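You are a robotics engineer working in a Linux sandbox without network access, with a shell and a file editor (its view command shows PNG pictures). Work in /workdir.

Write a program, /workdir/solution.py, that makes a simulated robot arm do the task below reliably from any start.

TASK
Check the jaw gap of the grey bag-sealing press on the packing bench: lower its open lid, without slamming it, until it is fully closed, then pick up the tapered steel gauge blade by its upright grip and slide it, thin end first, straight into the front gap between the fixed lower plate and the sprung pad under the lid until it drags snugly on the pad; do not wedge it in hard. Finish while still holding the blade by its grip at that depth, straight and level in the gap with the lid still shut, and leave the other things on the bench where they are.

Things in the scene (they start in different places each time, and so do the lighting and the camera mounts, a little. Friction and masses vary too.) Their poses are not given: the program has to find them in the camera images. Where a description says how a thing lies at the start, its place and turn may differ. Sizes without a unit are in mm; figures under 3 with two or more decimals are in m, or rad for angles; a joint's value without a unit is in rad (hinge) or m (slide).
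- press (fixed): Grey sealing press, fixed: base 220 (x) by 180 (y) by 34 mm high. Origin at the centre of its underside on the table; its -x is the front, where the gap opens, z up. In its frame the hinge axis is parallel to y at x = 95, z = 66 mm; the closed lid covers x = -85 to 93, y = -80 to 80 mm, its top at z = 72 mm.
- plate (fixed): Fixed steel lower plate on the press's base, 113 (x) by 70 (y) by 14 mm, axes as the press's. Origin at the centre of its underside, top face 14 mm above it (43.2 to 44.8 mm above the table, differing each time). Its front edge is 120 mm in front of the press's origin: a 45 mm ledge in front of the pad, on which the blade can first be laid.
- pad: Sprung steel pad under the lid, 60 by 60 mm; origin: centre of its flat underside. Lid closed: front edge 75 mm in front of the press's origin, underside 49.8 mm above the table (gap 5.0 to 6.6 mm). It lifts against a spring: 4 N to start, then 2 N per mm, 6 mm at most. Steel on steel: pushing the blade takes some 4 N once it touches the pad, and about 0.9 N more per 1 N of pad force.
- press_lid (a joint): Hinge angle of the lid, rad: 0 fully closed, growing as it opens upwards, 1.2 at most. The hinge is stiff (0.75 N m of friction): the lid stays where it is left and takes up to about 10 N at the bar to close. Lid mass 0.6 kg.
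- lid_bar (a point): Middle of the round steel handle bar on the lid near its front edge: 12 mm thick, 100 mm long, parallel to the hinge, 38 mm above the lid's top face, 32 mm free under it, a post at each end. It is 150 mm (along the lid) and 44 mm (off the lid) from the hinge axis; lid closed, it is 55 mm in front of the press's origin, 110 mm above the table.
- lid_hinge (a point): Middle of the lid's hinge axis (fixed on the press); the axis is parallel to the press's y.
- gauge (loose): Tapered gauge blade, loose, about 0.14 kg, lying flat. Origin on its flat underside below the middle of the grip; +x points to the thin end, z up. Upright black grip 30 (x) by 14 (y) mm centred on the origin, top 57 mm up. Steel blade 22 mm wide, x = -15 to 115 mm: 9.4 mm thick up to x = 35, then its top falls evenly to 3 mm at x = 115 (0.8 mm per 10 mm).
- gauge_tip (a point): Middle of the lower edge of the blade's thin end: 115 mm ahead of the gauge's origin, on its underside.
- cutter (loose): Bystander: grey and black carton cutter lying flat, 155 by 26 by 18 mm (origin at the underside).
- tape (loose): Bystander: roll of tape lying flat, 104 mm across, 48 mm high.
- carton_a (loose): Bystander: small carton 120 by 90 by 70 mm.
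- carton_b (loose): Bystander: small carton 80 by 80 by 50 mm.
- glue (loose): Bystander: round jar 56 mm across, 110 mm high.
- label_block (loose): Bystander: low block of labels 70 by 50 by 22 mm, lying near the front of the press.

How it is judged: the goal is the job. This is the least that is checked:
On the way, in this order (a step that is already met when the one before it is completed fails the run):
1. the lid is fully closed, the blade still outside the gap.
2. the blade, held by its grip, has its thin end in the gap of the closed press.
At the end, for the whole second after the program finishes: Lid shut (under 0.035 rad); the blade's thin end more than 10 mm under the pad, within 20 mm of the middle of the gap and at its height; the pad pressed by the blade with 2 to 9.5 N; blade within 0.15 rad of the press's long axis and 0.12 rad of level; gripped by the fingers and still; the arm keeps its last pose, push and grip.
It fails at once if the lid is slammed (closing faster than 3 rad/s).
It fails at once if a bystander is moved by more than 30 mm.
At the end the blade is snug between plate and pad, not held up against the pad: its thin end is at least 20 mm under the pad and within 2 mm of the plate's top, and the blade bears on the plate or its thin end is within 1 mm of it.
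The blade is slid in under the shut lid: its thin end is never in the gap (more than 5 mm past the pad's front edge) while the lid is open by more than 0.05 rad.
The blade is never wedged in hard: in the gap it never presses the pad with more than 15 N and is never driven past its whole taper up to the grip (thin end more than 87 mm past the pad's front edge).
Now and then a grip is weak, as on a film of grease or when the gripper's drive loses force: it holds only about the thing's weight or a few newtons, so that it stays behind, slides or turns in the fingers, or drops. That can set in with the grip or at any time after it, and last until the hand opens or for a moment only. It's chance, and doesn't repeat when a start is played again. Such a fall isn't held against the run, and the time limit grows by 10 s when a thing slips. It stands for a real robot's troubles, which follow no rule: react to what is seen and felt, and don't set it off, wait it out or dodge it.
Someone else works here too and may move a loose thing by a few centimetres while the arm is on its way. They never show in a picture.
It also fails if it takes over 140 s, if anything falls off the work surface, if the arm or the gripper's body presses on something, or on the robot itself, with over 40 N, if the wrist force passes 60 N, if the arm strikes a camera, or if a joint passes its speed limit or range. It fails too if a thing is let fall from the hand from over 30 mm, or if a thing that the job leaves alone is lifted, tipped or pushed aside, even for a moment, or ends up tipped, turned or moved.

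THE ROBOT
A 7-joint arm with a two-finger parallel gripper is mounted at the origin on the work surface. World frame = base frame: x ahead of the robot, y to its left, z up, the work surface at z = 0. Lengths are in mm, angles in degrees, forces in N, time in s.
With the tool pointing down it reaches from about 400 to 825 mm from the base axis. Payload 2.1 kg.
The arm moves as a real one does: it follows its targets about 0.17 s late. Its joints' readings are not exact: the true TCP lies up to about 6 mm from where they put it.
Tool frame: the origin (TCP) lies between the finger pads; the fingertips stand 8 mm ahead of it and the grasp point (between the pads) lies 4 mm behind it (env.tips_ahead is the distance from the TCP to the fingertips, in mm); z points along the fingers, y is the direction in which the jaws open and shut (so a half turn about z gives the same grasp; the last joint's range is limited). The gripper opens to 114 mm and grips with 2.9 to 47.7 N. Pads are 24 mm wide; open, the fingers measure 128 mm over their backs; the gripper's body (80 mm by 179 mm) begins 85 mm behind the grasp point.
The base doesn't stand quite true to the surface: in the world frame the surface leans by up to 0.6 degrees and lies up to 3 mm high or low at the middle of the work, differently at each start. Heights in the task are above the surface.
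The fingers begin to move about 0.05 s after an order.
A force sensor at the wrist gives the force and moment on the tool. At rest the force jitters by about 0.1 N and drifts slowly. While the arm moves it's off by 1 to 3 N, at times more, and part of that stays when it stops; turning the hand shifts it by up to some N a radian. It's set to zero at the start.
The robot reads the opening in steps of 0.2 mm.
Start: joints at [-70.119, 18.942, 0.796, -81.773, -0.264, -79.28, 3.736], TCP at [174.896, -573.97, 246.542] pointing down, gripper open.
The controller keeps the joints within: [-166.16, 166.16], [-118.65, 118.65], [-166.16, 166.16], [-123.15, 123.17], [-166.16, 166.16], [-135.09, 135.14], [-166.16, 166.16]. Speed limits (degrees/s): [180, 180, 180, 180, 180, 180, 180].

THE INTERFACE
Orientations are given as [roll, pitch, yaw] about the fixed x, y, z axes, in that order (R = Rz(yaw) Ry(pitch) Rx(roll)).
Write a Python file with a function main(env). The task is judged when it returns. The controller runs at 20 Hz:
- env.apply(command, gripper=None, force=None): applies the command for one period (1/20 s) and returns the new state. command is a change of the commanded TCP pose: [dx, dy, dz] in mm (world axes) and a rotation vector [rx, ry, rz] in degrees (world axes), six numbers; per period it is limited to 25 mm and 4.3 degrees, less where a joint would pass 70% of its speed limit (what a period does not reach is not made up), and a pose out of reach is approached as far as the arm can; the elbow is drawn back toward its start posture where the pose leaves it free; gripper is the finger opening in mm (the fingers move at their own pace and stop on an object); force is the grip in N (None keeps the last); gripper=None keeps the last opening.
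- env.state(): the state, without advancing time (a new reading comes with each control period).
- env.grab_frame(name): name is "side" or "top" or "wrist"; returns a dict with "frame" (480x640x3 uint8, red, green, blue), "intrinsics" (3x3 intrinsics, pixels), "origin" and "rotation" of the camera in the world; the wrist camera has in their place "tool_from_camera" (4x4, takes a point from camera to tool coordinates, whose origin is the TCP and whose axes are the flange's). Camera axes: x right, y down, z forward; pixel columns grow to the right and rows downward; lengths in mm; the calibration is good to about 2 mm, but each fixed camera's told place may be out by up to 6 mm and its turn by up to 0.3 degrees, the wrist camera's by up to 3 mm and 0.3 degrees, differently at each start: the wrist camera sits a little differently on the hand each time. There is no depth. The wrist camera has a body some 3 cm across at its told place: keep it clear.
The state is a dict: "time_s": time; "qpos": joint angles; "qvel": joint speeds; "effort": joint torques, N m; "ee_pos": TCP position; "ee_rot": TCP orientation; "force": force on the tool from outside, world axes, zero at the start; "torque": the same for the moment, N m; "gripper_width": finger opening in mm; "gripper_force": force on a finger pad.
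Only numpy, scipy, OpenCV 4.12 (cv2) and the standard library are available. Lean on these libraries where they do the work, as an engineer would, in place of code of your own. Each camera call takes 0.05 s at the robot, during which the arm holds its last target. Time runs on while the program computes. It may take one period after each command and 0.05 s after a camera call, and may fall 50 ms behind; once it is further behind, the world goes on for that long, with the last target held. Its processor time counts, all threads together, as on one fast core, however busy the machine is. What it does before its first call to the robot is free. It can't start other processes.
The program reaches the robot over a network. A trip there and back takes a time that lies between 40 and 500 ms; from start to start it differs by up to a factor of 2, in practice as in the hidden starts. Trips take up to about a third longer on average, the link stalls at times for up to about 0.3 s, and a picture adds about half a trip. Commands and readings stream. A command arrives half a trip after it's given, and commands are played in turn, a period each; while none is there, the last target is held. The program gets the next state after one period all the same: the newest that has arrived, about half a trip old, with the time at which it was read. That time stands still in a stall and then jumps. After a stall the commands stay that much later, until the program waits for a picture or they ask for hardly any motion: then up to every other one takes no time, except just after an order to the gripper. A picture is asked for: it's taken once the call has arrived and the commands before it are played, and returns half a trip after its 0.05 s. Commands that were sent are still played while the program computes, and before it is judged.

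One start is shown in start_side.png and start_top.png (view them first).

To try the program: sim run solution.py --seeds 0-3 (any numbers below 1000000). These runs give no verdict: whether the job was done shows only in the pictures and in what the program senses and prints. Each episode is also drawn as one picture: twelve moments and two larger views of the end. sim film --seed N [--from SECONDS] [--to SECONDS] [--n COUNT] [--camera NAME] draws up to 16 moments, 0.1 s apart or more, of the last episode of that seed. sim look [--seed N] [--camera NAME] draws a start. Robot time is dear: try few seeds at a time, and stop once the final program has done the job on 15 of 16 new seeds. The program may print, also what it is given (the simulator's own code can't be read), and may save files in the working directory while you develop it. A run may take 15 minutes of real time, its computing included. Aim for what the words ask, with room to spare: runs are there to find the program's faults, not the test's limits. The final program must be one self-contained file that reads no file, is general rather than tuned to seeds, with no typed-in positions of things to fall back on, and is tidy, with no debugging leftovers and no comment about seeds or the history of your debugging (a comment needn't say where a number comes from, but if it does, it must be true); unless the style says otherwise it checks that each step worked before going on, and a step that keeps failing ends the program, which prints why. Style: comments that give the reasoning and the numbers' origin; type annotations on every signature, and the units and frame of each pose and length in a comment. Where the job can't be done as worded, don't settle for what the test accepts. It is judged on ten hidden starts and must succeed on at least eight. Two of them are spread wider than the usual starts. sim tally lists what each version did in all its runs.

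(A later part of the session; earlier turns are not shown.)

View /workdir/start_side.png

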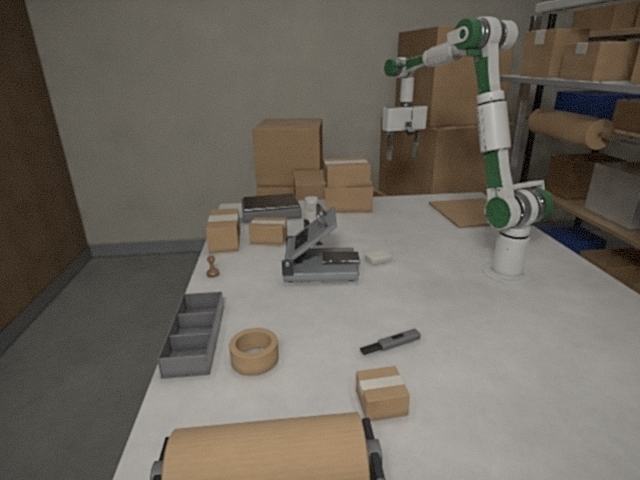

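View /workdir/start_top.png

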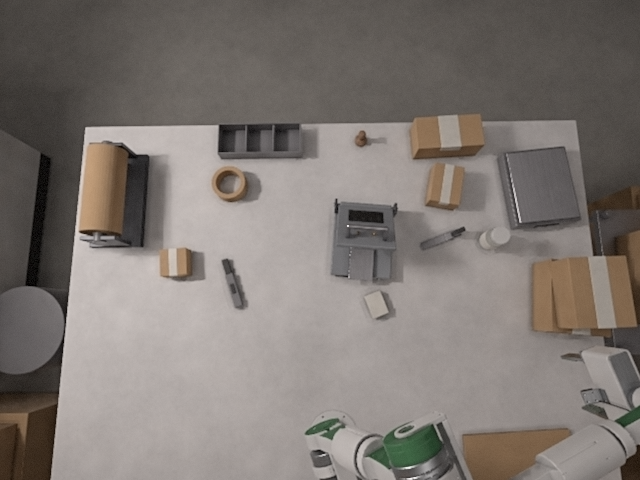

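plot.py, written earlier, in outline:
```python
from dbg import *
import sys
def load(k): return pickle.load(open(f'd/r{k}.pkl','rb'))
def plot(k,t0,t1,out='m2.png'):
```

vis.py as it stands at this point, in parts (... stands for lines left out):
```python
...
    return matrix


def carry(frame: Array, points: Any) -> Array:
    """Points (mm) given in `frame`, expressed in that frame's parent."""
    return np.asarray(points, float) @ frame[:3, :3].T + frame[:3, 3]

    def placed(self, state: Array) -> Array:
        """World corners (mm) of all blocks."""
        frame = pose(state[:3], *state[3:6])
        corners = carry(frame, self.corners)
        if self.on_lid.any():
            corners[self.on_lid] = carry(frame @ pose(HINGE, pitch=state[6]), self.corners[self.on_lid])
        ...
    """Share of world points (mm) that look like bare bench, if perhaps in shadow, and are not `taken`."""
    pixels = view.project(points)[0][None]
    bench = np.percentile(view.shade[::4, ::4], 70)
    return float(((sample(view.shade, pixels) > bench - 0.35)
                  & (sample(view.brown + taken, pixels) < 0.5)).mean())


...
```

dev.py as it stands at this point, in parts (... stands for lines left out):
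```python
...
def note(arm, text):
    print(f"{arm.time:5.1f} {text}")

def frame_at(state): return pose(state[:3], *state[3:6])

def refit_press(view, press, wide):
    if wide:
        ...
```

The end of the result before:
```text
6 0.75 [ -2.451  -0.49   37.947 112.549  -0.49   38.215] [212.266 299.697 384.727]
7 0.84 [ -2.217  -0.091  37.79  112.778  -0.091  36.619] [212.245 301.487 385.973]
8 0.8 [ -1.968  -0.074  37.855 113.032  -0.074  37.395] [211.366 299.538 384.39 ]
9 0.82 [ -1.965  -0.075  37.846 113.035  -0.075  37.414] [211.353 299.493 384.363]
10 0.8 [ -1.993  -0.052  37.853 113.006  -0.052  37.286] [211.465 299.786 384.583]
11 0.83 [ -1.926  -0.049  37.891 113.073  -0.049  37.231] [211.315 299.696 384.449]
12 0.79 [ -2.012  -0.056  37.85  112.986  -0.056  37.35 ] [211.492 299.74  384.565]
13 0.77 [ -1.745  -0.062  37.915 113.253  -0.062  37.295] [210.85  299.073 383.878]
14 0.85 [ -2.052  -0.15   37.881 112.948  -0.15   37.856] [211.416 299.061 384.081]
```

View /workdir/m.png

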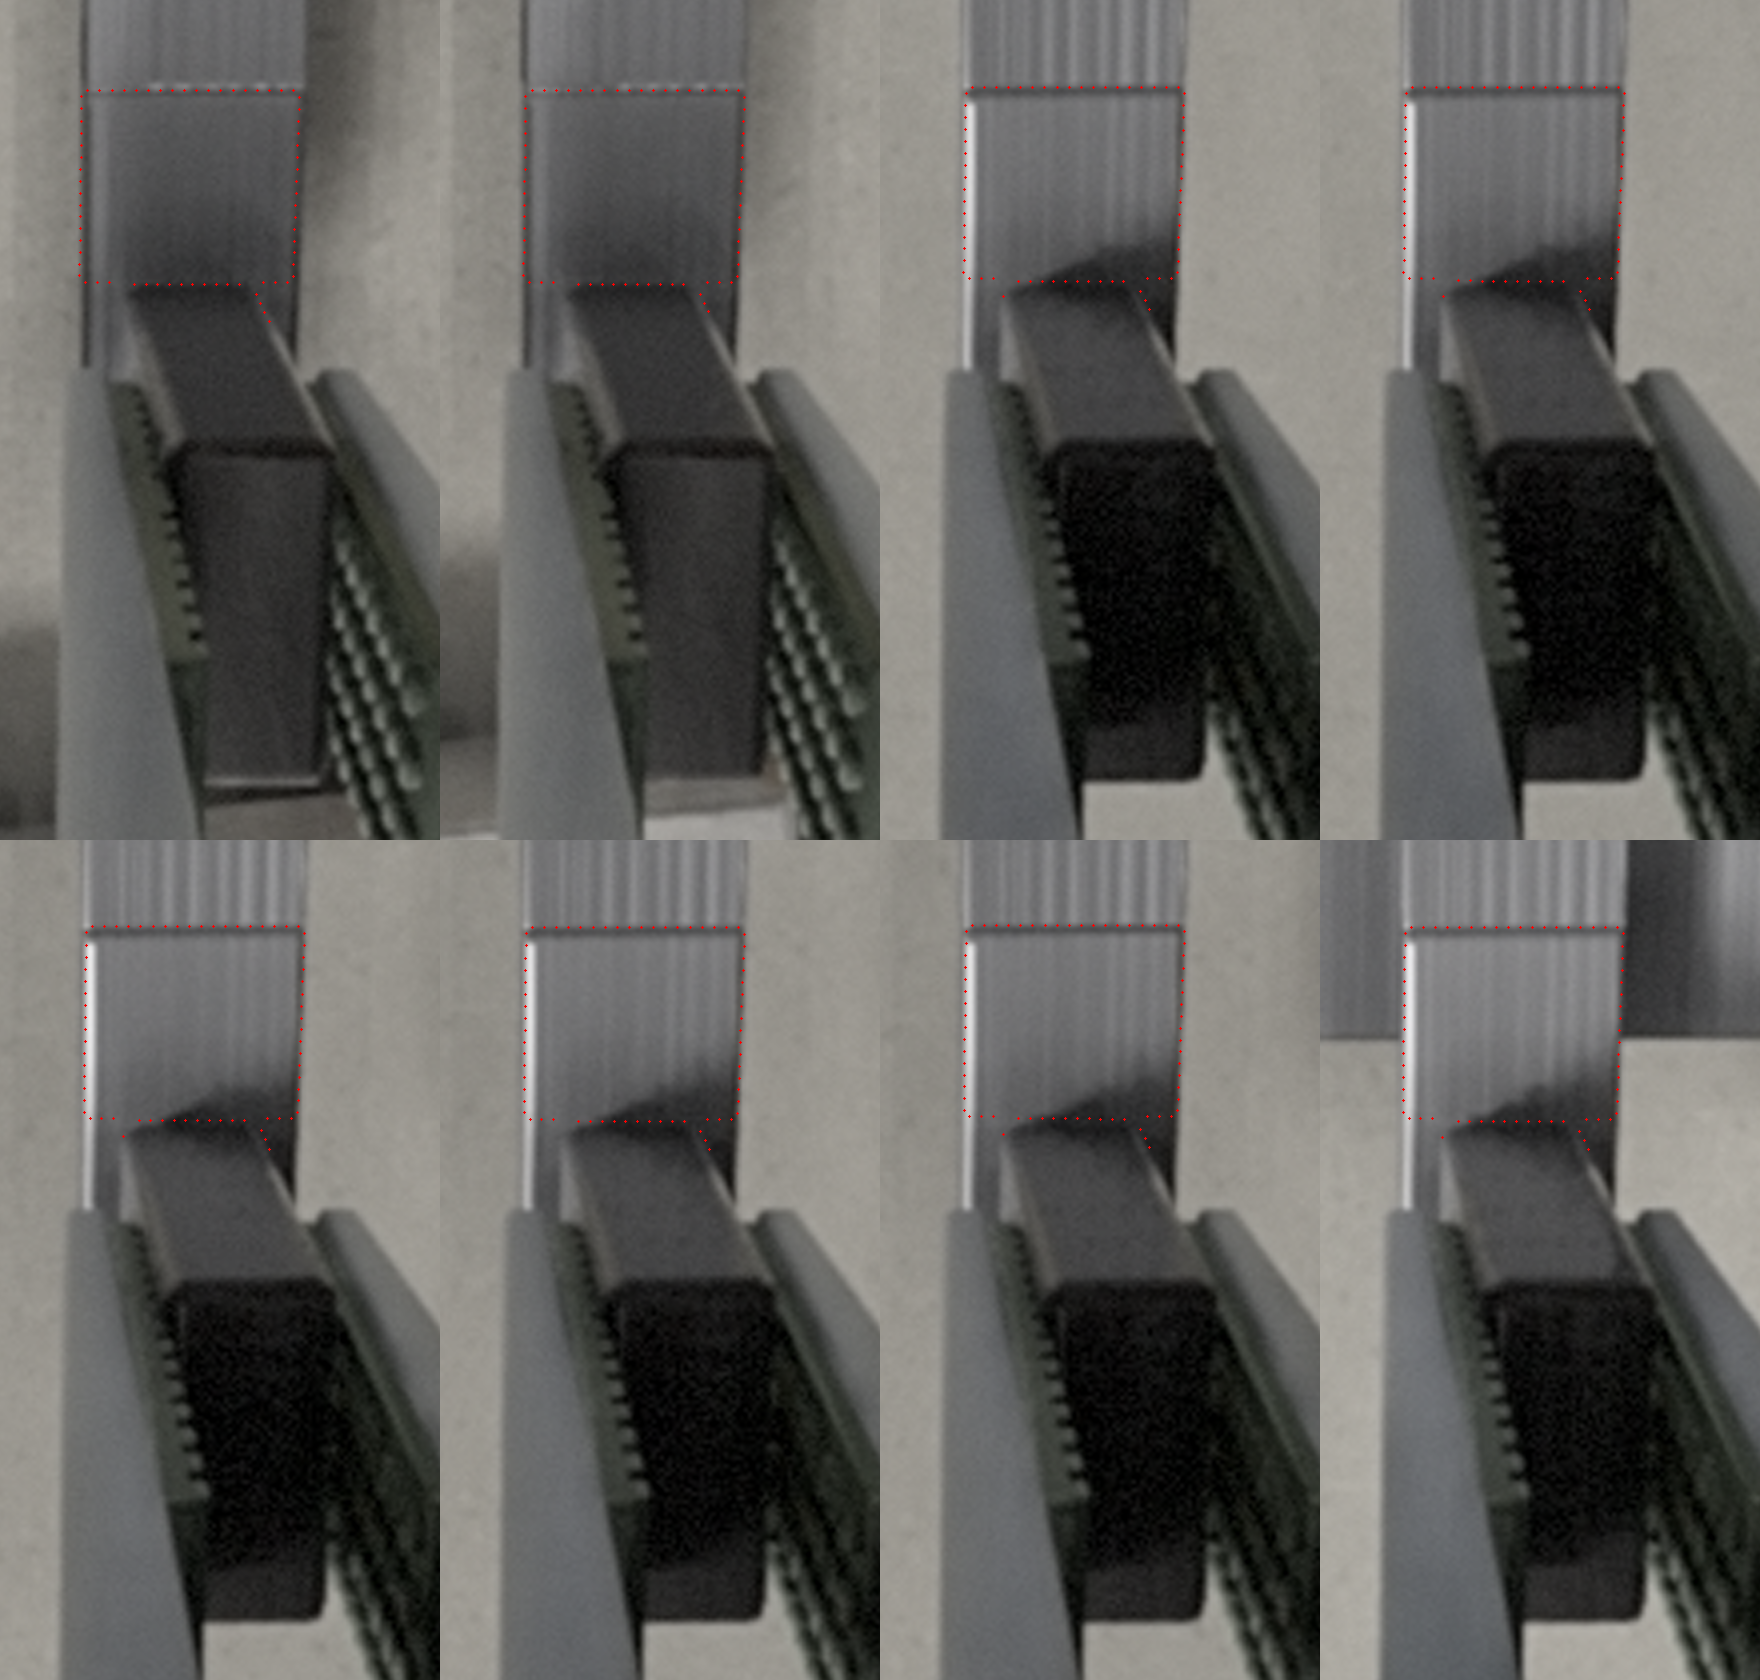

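```bash
cd /workdir; cat > head.py <<'E'
"""Check the jaw gap of a bag-sealing press with a tapered gauge blade.

1. The top camera finds the press and the gauge roughly; the wrist camera then measures each from
   close by. Both match the outline of a block model to the edges in the picture.
2. The shut fingers push the lid down by its bar until it is felt to stop.
3. The gauge is taken by its grip, its thin end is set down on the ledge by touch, and it is slid in
   until the pad is felt to drag, and a little further.
The wrist camera watches the gauge in the fingers. If it slips, it is gripped anew.

Lengths are in mm, angles in rad, forces in N and times in s, unless a comment says otherwise.
"""
E
python3 - <<'E'
s=open('vis.py').read()
s=s.replace('''    return float(((sample(view.shade, pixels) > bench - 0.35)
                  & (sample(view.brown + taken, pixels) < 0.5)).mean())''','''    bright = np.clip((sample(view.shade, pixels) - bench + 0.7) / 0.4, 0, 1)
    return float((bright * (sample(view.brown + taken, pixels) < 0.5)).mean())''')
s=s.replace("pose(state[:3], *state[3:6])\n        corners","frame_at(state)\n        corners")
s=s.replace('''def carry(''','''def frame_at(state: Array) -> Array:
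    """World pose of a thing from its state [x, y, z (mm), yaw, pitch, roll, lid (rad)]."""
    return pose(state[:3], *state[3:6])


def carry(''',1)
s+='''

def measure_press(view: View, guess: Array) -> tuple[float, Array]:
    """Score and state of the press in a wrist view, from a guess good to some 30 mm at any lid angle."""
    small = view.shrunk(0.35)
    maps = edge_maps(small)
    lids = np.arange(0.0, 1.25, 0.06) - guess[6]
    _, state = search(small, maps, PRESS, nearby(guess, np.arange(-0.1, 0.11, 0.05), lids), 14)
    _, state = search(small, maps, PRESS, nearby(state, (-0.02, 0, 0.02), np.arange(-0.06, 0.07, 0.02)), 3)
    # The press may lean by the bench's 0.6 degrees, and the camera by half as much.
    return fit([view], PRESS, state, np.array([10, 10, 5, 0.1, 0.008, 0.008, 0.2]), (8, 6, 4, 3, 2, 2))


def measure_gauge(view: View, guess: Array) -> Array | None:
    """State of the gauge on the bench in a wrist view, if it is within some 70 mm of the guess."""
    small = view.shrunk(0.6 / view.project(guess[:3])[1])  # 0.6 pixels a mm
    maps = edge_maps(small)
    _, state = search(small, maps, GAUGE, nearby(guess, np.arange(-0.7, 0.71, 0.04)), 42)
    # A blade in shadow may have been read the wrong way round from afar: try all turns about the grip.
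    grip = small.project(carry(frame_at(state), GAUGE.corners[2].mean(0)))[0]
    _, state = match_at(small, maps, GAUGE, grip)
    score, state = fit([view], GAUGE, state, np.array([10, 10, 3, 0.1, 0, 0, 0]), (6, 4, 3, 2, 2))
    middle = carry(frame_at(state), (50, 0, 0))
    cutters = [flat_state(middle - carry(pose((0, 0, 0), yaw), (30, 0, 0)), yaw)
               for yaw in state[3] + np.array([-0.04, 0, 0.04, np.pi - 0.04, np.pi, np.pi + 0.04])]
    _, cutter = search(small, maps, CUTTER, cutters, 20)
    rival, _ = fit([view], CUTTER, cutter, np.array([10, 10, 3, 0.1, 0, 0, 0]), (6, 4, 3, 2, 2))
    print("   gauge", round(score, 2), round(rival, 2), state)  # DEV
    return state if score > max(0.42, rival + 0.05) else None


# The gauge's edges that run across it: where the taper starts, the foot of the grip, and both ends of
# its top (mm, gauge frame). Unlike the long edges they show sliding and turning in the fingers, and
# the bench's shadows do not blur them.
CROSS_EDGES = np.array([[(x, y, z) for y in np.linspace(-half, half, 7)]
                        for x, z, half in ((35, 9.4, 7), (15, 9.4, 3), (15, 57, 3), (-15, 57, 3))])


def seat_scores(view: View, gauge: Array, slides: Array, turns: Array) -> Array:
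    """How well (0 to 1) the cross edges fit with the gauge moved from its world pose `gauge`.

    One row for each slide along its x (mm), one column for each turn (rad, nose down) about the middle
    of the pads' hold, 43 mm up the grip.
    """
    pivot = np.array([0.0, 0.0, 43.0])
    turned = np.einsum("tij,epj->tepi", Rotation.from_euler("y", turns).as_matrix(), CROSS_EDGES - pivot) + pivot
    points = carry(gauge, turned + slides[:, None, None, None, None] * np.array([1.0, 0.0, 0.0]))
    slope = cv2.Sobel(view.shade, cv2.CV_32F, 0, 1, scale=1 / 8)
    steps = sample(slope, view.project(points)[0].reshape(len(slides), -1, 2)).reshape(points.shape[:-1]).mean(-1)
    return (np.abs(steps) / (np.abs(steps) + EDGE_STEP / 2)).mean(-1)


def seat(view: View, gauge: Array) -> tuple[float, float]:
    """Slide (mm) and turn (rad, nose down) of the gauge from the world pose it should have in the fingers."""
    slides, turns = np.arange(-35.0, 6.1, 0.25), np.arange(-0.2, 0.8, 0.01)
    # A stray edge must not pass for a slip: what is far from the expected pose has to fit clearly better.
    scores = seat_scores(view, gauge, slides, turns)
    scores *= 1 + 0.2 * np.exp(-(slides[:, None] / 3) ** 2 - (turns / 0.06) ** 2)
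    row, column = np.unravel_index(scores.argmax(), scores.shape)
    print("   seat", slides[row], round(turns[column], 2), round(scores.max(), 2))  # DEV
    return float(slides[row]), float(turns[column])
'''
open('vis.py','w').write(s)
E
cat > job.py <<'E'


# ---------------------------------------------------------------------------------------------
# The job.
# ---------------------------------------------------------------------------------------------

GRIP_FORCE = 45.0  # N, near the most the gripper has: the blade is a long lever on the pads
GRIP_OPENING = 34.0  # mm; 10 mm each side of the grip, and narrow enough to fit beside other things
HOLD = np.array([2.0, 0.0, 38.0])  # mm, gauge frame, of the TCP; the gripper's body then clears the jar
LOOK_HEIGHT = 200.0  # mm above the bench, of the TCP: the wrist camera sees 70 mm all round the gauge
CARRY_HEIGHT = 168.0  # mm above the bench, of the TCP: the blade clears the jar (110) and the bar (116)
FINGER_HALF = 12.0  # mm, tool x: half the pads' width
LID_RATE = 0.35  # rad/s, about a tenth of a slam
LID_SHUT = 0.025  # rad as the wrist camera sees it, which is good to about 0.01
DIP = 0.015  # rad nose down, more than the bench's lean, so that the thin end is what bears on the plate
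LEDGE_DEPTH = -22.0  # mm past the pad's front edge: on the ledge, 12 mm clear of the lid's front
SLIDE_SPEED = 5.0  # mm/s; slow enough for a quiet force sensor and for readings a second old
BEARING = 1.0  # N with which the blade is kept on the plate
DRAG = 1.2  # N that show the pad; its 4 N preload was felt to drag by 2 N and more
SNUG = 10.0  # mm past the first drag: the pad lifts 0.95 mm, which makes 6 N, mid-way in 2 to 9.5 N
DEEPEST = 60.0  # mm; even the widest gap (6.6 mm) meets the taper by 45 mm


class Slip(Failure):
    """The gauge has moved in the fingers, or has left them."""


class GapCheck:
    """The steps of the job and what they have learned about the scene."""

    def __init__(self, env: Any) -> None:
        self.arm = Arm(env)
        self.tips = float(env.tips_ahead)  # mm from the TCP along the tool's z
        self.aside = self.arm.hand.copy()  # hand pose from which the arm hides nothing from the top camera
        self.press = np.zeros(7)  # state, world
        self.leads: list[Array] = []  # states of what may be the gauge, world
        self.taken_at = self.arm.hand.copy()  # hand pose in which the gauge was taken off the bench
        self.held = np.eye(4)  # pose of the gauge in the tool's frame
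        self.seated = (0.0, 0.0)  # slide (mm) and turn (rad) that the camera read when it was gripped

    def say(self, text: str) -> None:
        """Print a line of the log."""
        print(f"{self.arm.time:5.1f} s  {text}")

    @property
    def press_frame(self) -> Array:
        """World pose of the press, taken as level: its lean is below what the camera can tell."""
        return pose(self.press[:3], self.press[3])

    def at_press(self, point: Any, dip: float = 0.0) -> Array:
        """Hand pose with the TCP at a point (mm, press frame), facing along the press."""
        return self.arm.facing(carry(self.press_frame, point), self.press[3], dip)

    def at_gauge(self, gauge: Array, height: float) -> Array:
        """Hand pose over the grip of a gauge (state, world), the TCP `height` (mm) above its underside."""
        return self.arm.facing(carry(frame_at(gauge), (*HOLD[:2], height)), gauge[3])

    def tip_to(self, depth: float, height: float, dip: float = DIP) -> Array:
        """Hand pose that puts the thin end `depth` past the pad's front and `height` over the plate (mm)."""
        hand = self.at_press((0, 0, 0), dip)
        goal = carry(self.press_frame, (PAD_FRONT + depth, 0, PLATE_TOP + height))
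        hand[:3] += goal - carry(tool_frame(hand) @ self.held, (TIP, 0, 0))
        return hand

    def depth(self, tool: Array) -> float:
        """How far (mm) the thin end is past the pad's front edge, for a world pose of the tool."""
        return float(carry(np.linalg.inv(self.press_frame) @ tool @ self.held, (TIP, 0, 0))[0] - PAD_FRONT)

    def survey(self) -> None:
        """Find the press and the likely gauges from above, then measure the press from the wrist."""
        for _ in range(3):
            top = self.arm.look("top")
            press = find_press(top)
            if press is not None:
                self.press, self.leads = press, find_gauges(top, press)
                self.look_at_press(330.0)  # the fully open lid stands 240 mm high
                return
        raise Failure("the top camera does not show the press")

    def look_at_press(self, height: float) -> None:
        """Measure the press and its lid from the wrist, the TCP `height` (mm) above the bench."""
        for back in (40.0, 70.0, 10.0):
            self.arm.move(self.at_press((-back, 20, height)))  # the camera is 20 mm to the TCP's side
            self.arm.settle()
            score, press = measure_press(self.arm.look(), self.press)
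            print("   press", round(score, 2), press)  # DEV
            if score > 0.45:
                self.press = press
                self.say(f"press at {press[:3].round().tolist()} mm, lid at {press[6]:.3f} rad")
                return
        raise Failure("the wrist camera can't make out the press")

    def shut_lid(self) -> None:
        """Push the lid shut, and see that it is."""
        for _ in range(3):
            self.arm.step(self.arm.hand, 0.0, GRIP_FORCE)
            self.push_lid()
            self.arm.step(self.arm.hand, 70.0)  # out of the camera's way
            self.look_at_press(250.0)
            if self.press[6] < LID_SHUT:
                return
        raise Failure("the lid does not shut")

    def push_lid(self) -> None:
        """Bring the bar down its arc with the shut fingers, until the lid is felt to stop.

        They only push, so an error in the arc can't strain the hinge as a grip on the bar would. They
        also run a little ahead along the bar's surface, so that friction helps and can't jam the lid.
        """
        arm = self.arm

        def by_bar(lid: float, behind: float, above: float) -> Array:
            """Hand pose with the fingertips' middle so far (mm) from the bar, at a lid angle (rad)."""
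            bar = carry(pose(HINGE, pitch=lid), BAR)
            return self.at_press(bar + [behind, 0, above + self.tips])

        # A steep lid's bar moves toward the robot rather than down: draw it with the fingers' side.
        start, turn, side = self.press[6], min(self.press[6], 0.45), FINGER_HALF + BAR_RADIUS
        if start > turn + 0.05:
            arm.move(by_bar(start, side + 14, 30))
            arm.move(by_bar(start, side + 12, -7), 100.0)
            arm.move(by_bar(start, side + 2, -7), 40.0)
            arm.follow(lambda share: by_bar(start + (turn - start) * share, side + 2 - 2 * share, -7 - 6 * share),
                       (start - turn) / LID_RATE)
            arm.move(by_bar(turn, side + 8, -8), 60.0)
            arm.move(by_bar(turn, side + 8, 18), 100.0)
        else:
            turn = start
            arm.move(by_bar(turn + 0.09, 3, 30))
        # Then press on its top, down to 9 mm short of where the camera puts the stop.
        arm.move(by_bar(turn + 0.09, 3, BAR_RADIUS), 100.0)
        free = arm.force[2]
        arm.follow(lambda share: by_bar((turn + 0.09) * (1 - share) + 0.06 * share, 3 - 5 * share, BAR_RADIUS),
                   (turn + 0.03) / LID_RATE)
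        # Creep at 3 mm/s until the push is more than the hinge's friction can explain.
        lowest = by_bar(0.0, 0, BAR_RADIUS)[2] - 12.0
        while arm.force[2] - free < 11.0 and arm.hand[2] > lowest:
            arm.step(arm.hand - [0, 0, 3.0 * PERIOD, 0, 0])
        print("   stop", round(arm.tool[2, 3] - lowest - 12, 1), arm.force[2] - free)  # DEV
        arm.move(arm.hand + [0, 0, 30, 0, 0], 150.0, limit=50.0)

    def approach_gauge(self) -> Array:
        """Bring the open fingers to just above the gauge's grip, and return its state (world)."""
        arm = self.arm
        arm.step(arm.hand, GRIP_OPENING, GRIP_FORCE)
        for _ in range(3):
            for lead in self.leads[:3]:
                gauge = self.close_in(lead)
                if gauge is not None:
                    self.leads = [gauge]
                    return gauge
            self.say("looking for the gauge from above again")
            arm.rise_to(max(arm.hand[2], self.aside[2]))
            arm.move(self.aside)
            arm.settle()
            self.leads = find_gauges(arm.look("top"), self.press)
        raise Failure("no gauge lying flat on the bench is to be seen")

    def close_in(self, lead: Array) -> Array | None:
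        """Come down over a supposed gauge (state, world), looking at each stop: someone may move it."""
        arm = self.arm
        if arm.hand[2] < LOOK_HEIGHT - 20:
            arm.rise_to(LOOK_HEIGHT)
        arm.move(self.at_gauge(lead, LOOK_HEIGHT))
        arm.settle()
        gauge = measure_gauge(arm.look(), lead)
        for _ in range(3):
            if gauge is None:
                break
            hover = self.at_gauge(gauge, 85.0)  # the fingertips 20 mm above the grip
            if np.linalg.norm(hover[:2] - arm.hand[:2]) > 12 or abs(hover[3] - arm.hand[3]) > 0.2:
                arm.rise_to(max(arm.hand[2], 135.0))  # move sideways only above the jar
                arm.move(np.r_[hover[:2], arm.hand[2], hover[3:]])
            arm.move(hover, 200.0)
            arm.settle()
            gauge = measure_gauge(arm.look(), gauge)
            if gauge is not None and np.linalg.norm(self.at_gauge(gauge, 85.0)[:2] - hover[:2]) < 6:
                return gauge
        return None

    def grip(self, gauge: Array) -> None:
        """Close the fingers on the grip of a gauge with this world pose, and note how it sits in them."""
        arm = self.arm
        width = arm.set_fingers(0.0, GRIP_FORCE)
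        view = arm.look()
        if not 11.0 < width < 17.0:  # the grip is 14 mm thick
            raise Slip(f"the fingers closed to {width:.1f} mm")
        self.held = np.linalg.inv(arm.tool) @ gauge
        self.seated = seat(view, gauge)
        if abs(self.seated[0]) > 5.0 or abs(self.seated[1]) > 0.1:
            raise Slip("the grip is not where it should be in the fingers")

    def slipped(self) -> tuple[bool, float]:
        """Whether the grip is still sound, by look and feel: has it slipped, and how far (mm) backward."""
        view = self.arm.look()
        slide, turn = np.subtract(seat(view, self.arm.tool @ self.held), self.seated)
        weak = self.arm.state["gripper_width"] < 11.0 or self.arm.state["gripper_force"] < GRIP_FORCE / 3
        # Changes of lighting alone shift the readings by up to about 1 mm and 0.03 rad.
        return bool(weak or abs(slide) > 2.0 or abs(turn) > 0.055), float(-slide)

    def check_grip(self) -> None:
        """Wait for the arm, then make sure that the gauge has not moved in the fingers."""
        self.arm.settle()
        if self.slipped()[0]:
            raise Slip("the gauge slipped in the fingers")

    def pick_up(self) -> None:
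        """Take the gauge off the bench, trying the grip at a height from which a fall does no harm."""
        arm = self.arm
        gauge = self.approach_gauge()
        self.taken_at = self.at_gauge(gauge, HOLD[2])
        arm.move(np.r_[self.taken_at[:2], arm.hand[2], self.taken_at[3:]])
        arm.move(self.taken_at, 70.0, limit=10.0)
        arm.settle()
        self.grip(frame_at(gauge))
        arm.rise_to(self.taken_at[2] + 15.0, 60.0)
        self.check_grip()
        self.say("holding the gauge")

    def put_back(self) -> None:
        """Lay a badly held gauge down where it came from, which is known to be clear, and let go."""
        arm, home = self.arm, self.taken_at
        if np.linalg.norm(arm.hand[:2] - home[:2]) > 5.0:
            # It may hang nose down, its thin end 110 mm below the TCP. Lay it down like a ladder: the
            # hand comes down an arc about the place of the thin end.
            ahead = np.array([np.cos(home[3]), np.sin(home[3]), 0, 0, 0])
            radius = np.hypot(TIP, HOLD[2])

            def arc(share: float) -> Array:
                angle = 1.15 - 0.65 * share  # rad above the bench; ends with the TCP 20 mm above `home`
                return home + ahead * (TIP - radius * np.cos(angle)) + [0, 0, radius * np.sin(angle) - HOLD[2], 0, 0]

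            arm.rise_to(max(arm.hand[2], home[2] + 190.0), 200.0)
            if arm.state["gripper_width"] > 11.0:
                arm.move(np.r_[arc(0.0)[:2], arm.hand[2], home[3:]], 250.0)
                arm.move(arc(0.0), 120.0)
                arm.follow(arc, 1.5)
        if arm.hand[2] < home[2] + 30.0:
            # With a light grip the pads give way, if the gauge has slid down and meets the bench early.
            arm.step(arm.hand, grip=6.0)
            arm.move(home + [0, 0, 2, 0, 0], 15.0)
            arm.rest_force(16)
        arm.set_fingers(GRIP_OPENING, GRIP_FORCE)

    def lay_on_ledge(self) -> Array:
        """Carry the gauge over and touch its thin end down. Returns the force (N, world) felt in the air."""
        arm = self.arm
        hover = self.tip_to(LEDGE_DEPTH, 7.0)  # the camera's heights are good to some 4 mm
        arm.rise_to(self.press[2] + CARRY_HEIGHT, 200.0)
        arm.move(np.r_[hover[:2], arm.hand[2], hover[3:]], 250.0)
        self.check_grip()
        arm.move(hover, 120.0)
        arm.settle()
        # The arm is stiff (4 N/mm at the thin end) and the readings are late, hence 1.5 mm/s.
        forces = [arm.rest_force(4)] * 12
        while np.mean(forces[-2:], axis=0)[2] - np.median(forces[-30:-8], axis=0)[2] < 1.4:
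            if arm.hand[2] < hover[2] - 15.0:
                raise Slip("the blade was not felt to touch the ledge")
            arm.step(arm.hand - [0, 0, 1.5 * PERIOD, 0, 0])
            forces.append(arm.force)
        touch = arm.tool[2, 3]
        print("   touch", round(touch - hover[2] + 7, 2))  # DEV
        arm.rise_to(touch + 0.1, 20.0)
        if self.slipped()[0]:
            raise Slip("the gauge slipped on the ledge")
        return np.median(forces[-30:-8], axis=0)

    def slide_in(self, free: Array) -> float:
        """Slide on until snug, given the force (N, world) felt without contact. Returns the drag (N)."""
        arm, inward = self.arm, self.press_frame[:3, 0]
        stop, level, rubbing = DEEPEST, arm.hand[2], []
        drags, depths = [0.0] * 5, [self.depth(arm.tool)] * 5
        while self.depth(arm.commanded) < stop and arm.state["gripper_width"] > 11.0:
            force = arm.force - free
            drags.append(-force @ inward)
            depths.append(self.depth(arm.tool))
            if depths[-1] < 8.0:  # too thin yet to reach the pad: this is the plate and the sensor's error
                rubbing.append(drags[-1])
            drag = np.mean(drags[-5:]) - (np.median(rubbing[-50:]) if rubbing else 0.0)
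            if drag > (4.0 if depths[-1] < 8.0 else 10.0):  # caught on the pad's edge, or wedging hard
                arm.move(arm.hand - np.r_[inward * SLIDE_SPEED, 0, 0], 20.0)
                break
            if drag > DRAG and stop == DEEPEST and depths[-1] > 8.0:
                stop = np.clip(depths[-3] + SNUG, 28.0, DEEPEST - 0.1)  # 20 mm deep at the least, with room
                print("   onset", round(depths[-3], 1))  # DEV
            elif drag < DRAG / 2:  # only a twitch of the sensor
                stop = DEEPEST
            # The plate leans a little: follow it, slowly enough (0.1 mm/s per N) to stay stable.
            hand = arm.hand + np.r_[inward * SLIDE_SPEED * PERIOD, 0, 0]
            hand[2] += 0.1 * PERIOD * np.clip(force[2] - BEARING, -2.0, 2.0)
            hand[2] = np.clip(hand[2], level - 2.0, level + 1.2)
            arm.step(hand)
        # The pad's friction is read while the last commands are still being played.
        for _ in range(24):
            arm.step(arm.hand)
            drags.append(-(arm.force - free) @ inward)
        print("   end", arm.force - free, round(arm.hand[2] - level, 2), np.median(rubbing[-50:]) if rubbing else 0)  # DEV
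        return float(np.median(drags[-24:]) - (np.median(rubbing[-50:]) if rubbing else 0.0))

    def regrip_in_gap(self, back: float) -> Array:
        """Grip anew a gauge that the pad holds, `back` (mm) behind its place in the fingers.

        Returns the force (N, world) felt while the fingers were open.
        """
        arm, inward = self.arm, self.press_frame[:3, 0]
        depth = self.depth(arm.tool) - back
        arm.set_fingers(GRIP_OPENING, GRIP_FORCE)
        # Let go, the blade settles flat on the plate. Meet it there, then dip the nose again.
        tip = carry(arm.tool @ self.held, (TIP, 0, 0)) - back * inward
        gauge = pose(tip - TIP * inward, self.press[3])
        arm.move(arm.facing(carry(gauge, HOLD), self.press[3]), 40.0)
        arm.settle()
        free = arm.rest_force()
        self.grip(gauge)
        self.held = self.held @ pose((self.seated[0], 0, 0))
        self.seated = (0.0, self.seated[1])
        hand = np.r_[arm.hand[:4], DIP]
        hand[:3] += carry(arm.commanded @ self.held, (TIP, 0, 0)) - carry(tool_frame(hand) @ self.held, (TIP, 0, 0))
        arm.move(hand, 5.0)
        self.say(f"gripped anew, {depth:.0f} mm deep")
        return free

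    def insert(self) -> None:
        """Slide the gauge from the ledge into the gap, and make sure that it is snug and well held."""
        arm = self.arm
        free = self.lay_on_ledge()
        self.say("the blade is on the ledge")
        for _ in range(3):
            drag = self.slide_in(free)
            slipped, back = self.slipped()
            depth = self.depth(arm.tool) - (back if slipped else 0.0)
            if not slipped and drag > DRAG and depth > 24.0:
                self.say(f"snug: {depth:.0f} mm under the pad, dragging with {drag:.1f} N")
                return
            if not slipped or depth < 14.0:
                break
            self.say("the gauge slipped in the gap")
            free = self.regrip_in_gap(back)
        arm.move(arm.hand - np.r_[self.press_frame[:3, 0] * (self.depth(arm.commanded) - LEDGE_DEPTH), 0, 0], 25.0)
        raise Slip(f"the blade did not get snug ({depth:.0f} mm deep, dragging with {drag:.1f} N)")

    def run(self) -> None:
        """Do the whole job."""
        self.survey()
        self.shut_lid()
        for _ in range(4):
            try:
                self.pick_up()
                self.insert()
                return
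            except Slip as slip:
                self.say(f"{slip}; starting again with the gauge")
                self.put_back()
        raise Failure("the gauge could not be brought into the gap in four tries")


def main(env: Any) -> None:
    """Shut the press and gauge its gap; if that can't be done, stop and say why."""
    job = GapCheck(env)
    try:
        job.run()
    except Failure as failure:
        job.say(f"giving up: {failure}")
E
cat > build.sh <<'E'
cat head.py vis.py arm.py job.py | grep -v '# DEV' > solution.py
cat head.py vis.py arm.py job.py wrap.py > dev.py
E
sh build.sh; sim run dev.py --seeds 39; sim run dev.py --seeds 34
```

```text
seed 39: ran (71.27 s, 1.84 s of it while the program computed)
  peaks (forces smoothed over 0.04 s; joint_speed as a share of its limit): {'wrist_N': 17.69, 'joint_speed': 0.3}
  printed:
       press 0.75 [576.549  58.196   1.476  -0.13    0.007   0.009   0.818]
      9.2 s  press at [577.0, 58.0, 1.0] mm, lid at 0.818 rad
       stop 0.3 11.561640792061368
       press 0.68 [576.572  58.321   1.656  -0.131   0.006   0.009  -0.005]
     23.1 s  press at [577.0, 58.0, 2.0] mm, lid at -0.005 rad
       gauge 0.66 0.41 [ 433.344 -434.946   -2.256    2.526    0.       0.       0.   ]
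       gauge 0.62 0.36 [ 433.571 -434.821   -4.208    2.527    0.       0.       0.   ]
       seat -0.25 0.01 1.0
       seat -0.25 0.01 0.98
     36.8 s  holding the gauge
       seat -0.25 0.0 1.03
       touch -3.48
       seat -0.5 0.01 1.04
     54.0 s  the blade is on the ledge
       onset 36.4
       end [-2.486  0.189  0.291] 0.7 0.35643014160566694
       seat -0.25 0.0 1.03
     69.5 s  snug: 46 mm under the pad, dragging with 2.2 N
    log 1
seed 39 drawn, picture: /workdir/pics/film_10_39.png
1 run
seed 34: ran (65.39 s, 1.04 s of it while the program computed)
  peaks (forces smoothed over 0.04 s; joint_speed as a share of its limit): {'wrist_N': 19.87, 'joint_speed': 0.67}
  printed:
       press 0.72 [501.459 135.51   -2.053   0.077   0.009   0.003   0.674]
      9.1 s  press at [501.0, 136.0, -2.0] mm, lid at 0.674 rad
       stop 0.1 11.619606486499636
       press 0.68 [501.65  135.709  -1.579   0.077   0.009  -0.002  -0.027]
     22.8 s  press at [502.0, 136.0, -2.0] mm, lid at -0.027 rad
       gauge 0.61 0.44 [ 463.381 -199.547    0.327    4.359    0.       0.       0.   ]
       gauge 0.65 0.36 [ 464.208 -200.268    0.664    4.362    0.       0.       0.   ]
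       seat -1.0 0.01 0.81
       seat -0.5 0.02 0.81
     35.2 s  holding the gauge
       seat -0.25 0.01 0.85
       touch 1.69
       seat -0.25 0.0 0.87
     49.7 s  the blade is on the ledge
       onset 27.9
       end [-3.443 -0.417  0.194] 0.62 0.36691158363010856
       seat -0.5 0.02 0.83
     63.6 s  snug: 38 mm under the pad, dragging with 2.7 N
    log 2
seed 34 drawn, picture: /workdir/pics/film_11_34.png
1 run
```

View /workdir/pics/film_11_34.png

```bash
cd /workdir; python3 -c "
from plot import *
plot(1,42,70);plot(2,42,64,'m1.png')
for k in (1,2):
  l,p,n=load(k)
  for q in p: print(q['st']['time_s'],q['st']['ee_pos'].round(),q['st']['qpos'].round())
"
```

View /workdir/m2.png

View /workdir/m1.png

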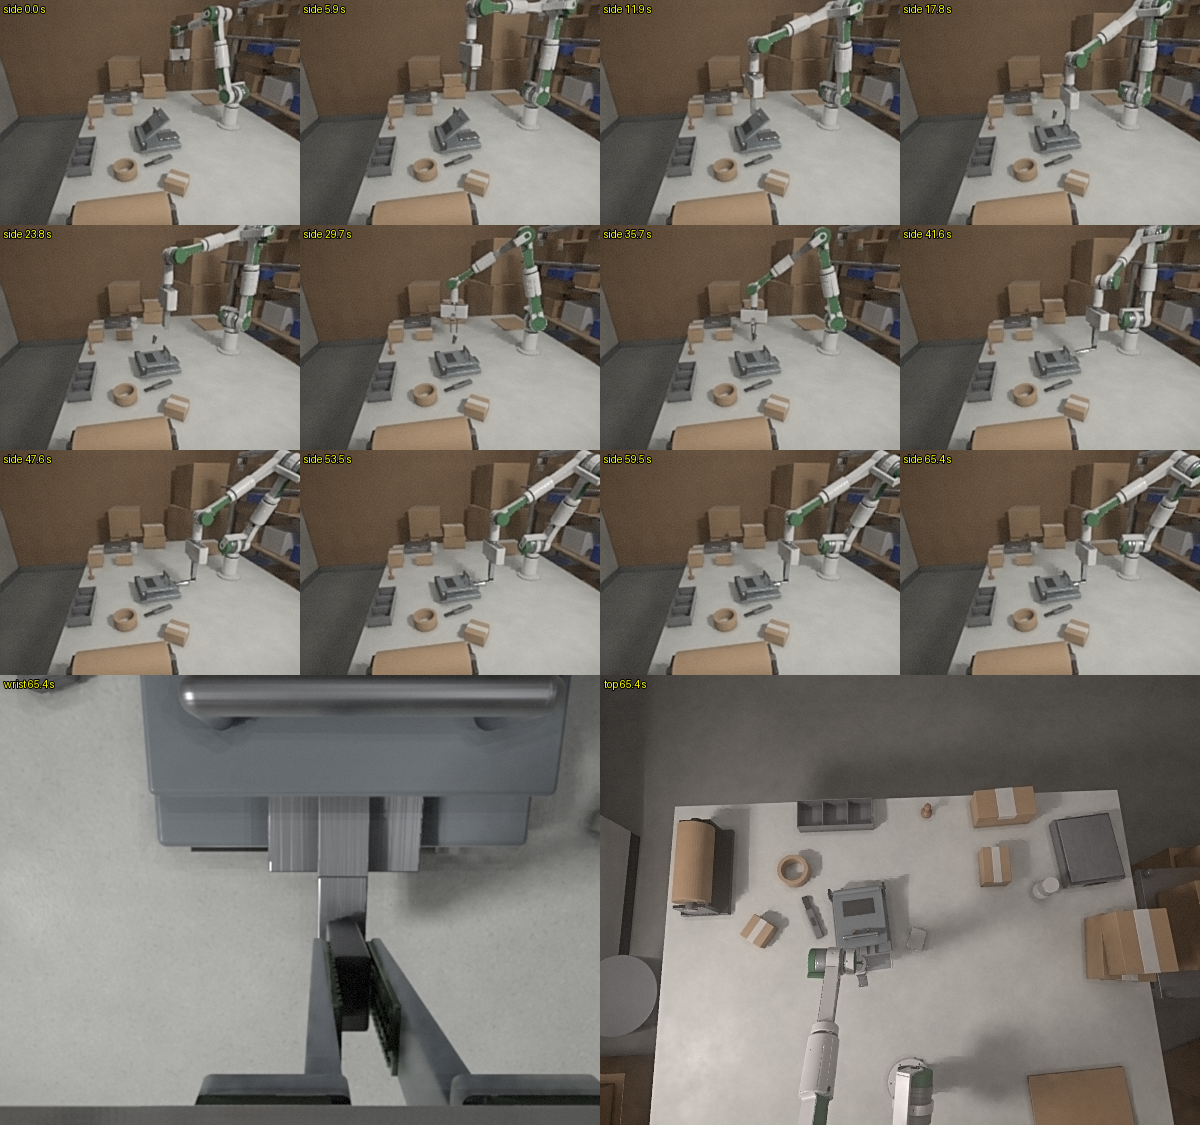

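```text
0.525 [ 178. -571.  244.] [-70.  19.   1. -82.  -0. -79.   4.]
9.2167 [540.  86. 330.] [  8.  11.   6. -82.  -1. -88.  21.]
23.15 [539.  83. 251.] [ 14.  13.  -1. -89.   0. -78.  20.]
28.625 [ 434. -430.  200.] [-21.  29. -30. -79.  15. -76. 162.]
31.225 [ 432. -434.   83.] [-22.  35. -29. -87.  18. -63. 160.]
34.7667 [ 432. -434.   34.] [-23.  38. -28. -89.  20. -58. 159.]
36.8 [ 432. -434.   49.] [-22.  37. -28. -89.  19. -59. 160.]
43.2833 [369.  86. 170.] [  19.   -4.   -0. -118.    0.  -66.   26.]
53.9667 [369.  86.  81.] [  31.    5.  -13. -123.    2.  -53.   24.]
69.5 [437.  77.  83.] [  26.   12.  -13. -114.    4.  -55.   19.]
0.4917 [ 178. -572.  242.] [-70.  19.   1. -82.  -0. -79.   4.]
9.0583 [460. 150. 330.] [ 19.   3.   4. -90.  -0. -87.  17.]
22.7583 [460. 152. 248.] [ 26.   6.  -3. -98.   0. -76.  18.]
26.6667 [ 461. -201.  200.] [ -5.  12. -16. -98.   4. -71.  85.]
29.3667 [ 463. -201.   85.] [ -11.   18.  -10. -107.    4.  -56.   88.]
33.1833 [ 464. -202.   39.] [ -14.   21.   -6. -109.    3.  -50.   88.]
35.2167 [ 464. -202.   54.] [ -15.   19.   -6. -109.    2.  -52.   89.]
40.425 [293. 120. 166.] [  48.  -10.  -17. -123.   -3.  -67.   28.]
49.7333 [293. 119.  84.] [  99.   27.  -80. -123.   33.  -57.   -3.]
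63.6417 [353. 124.  85.] [  83.   29.  -69. -116.   33.  -58.   -7.]
```

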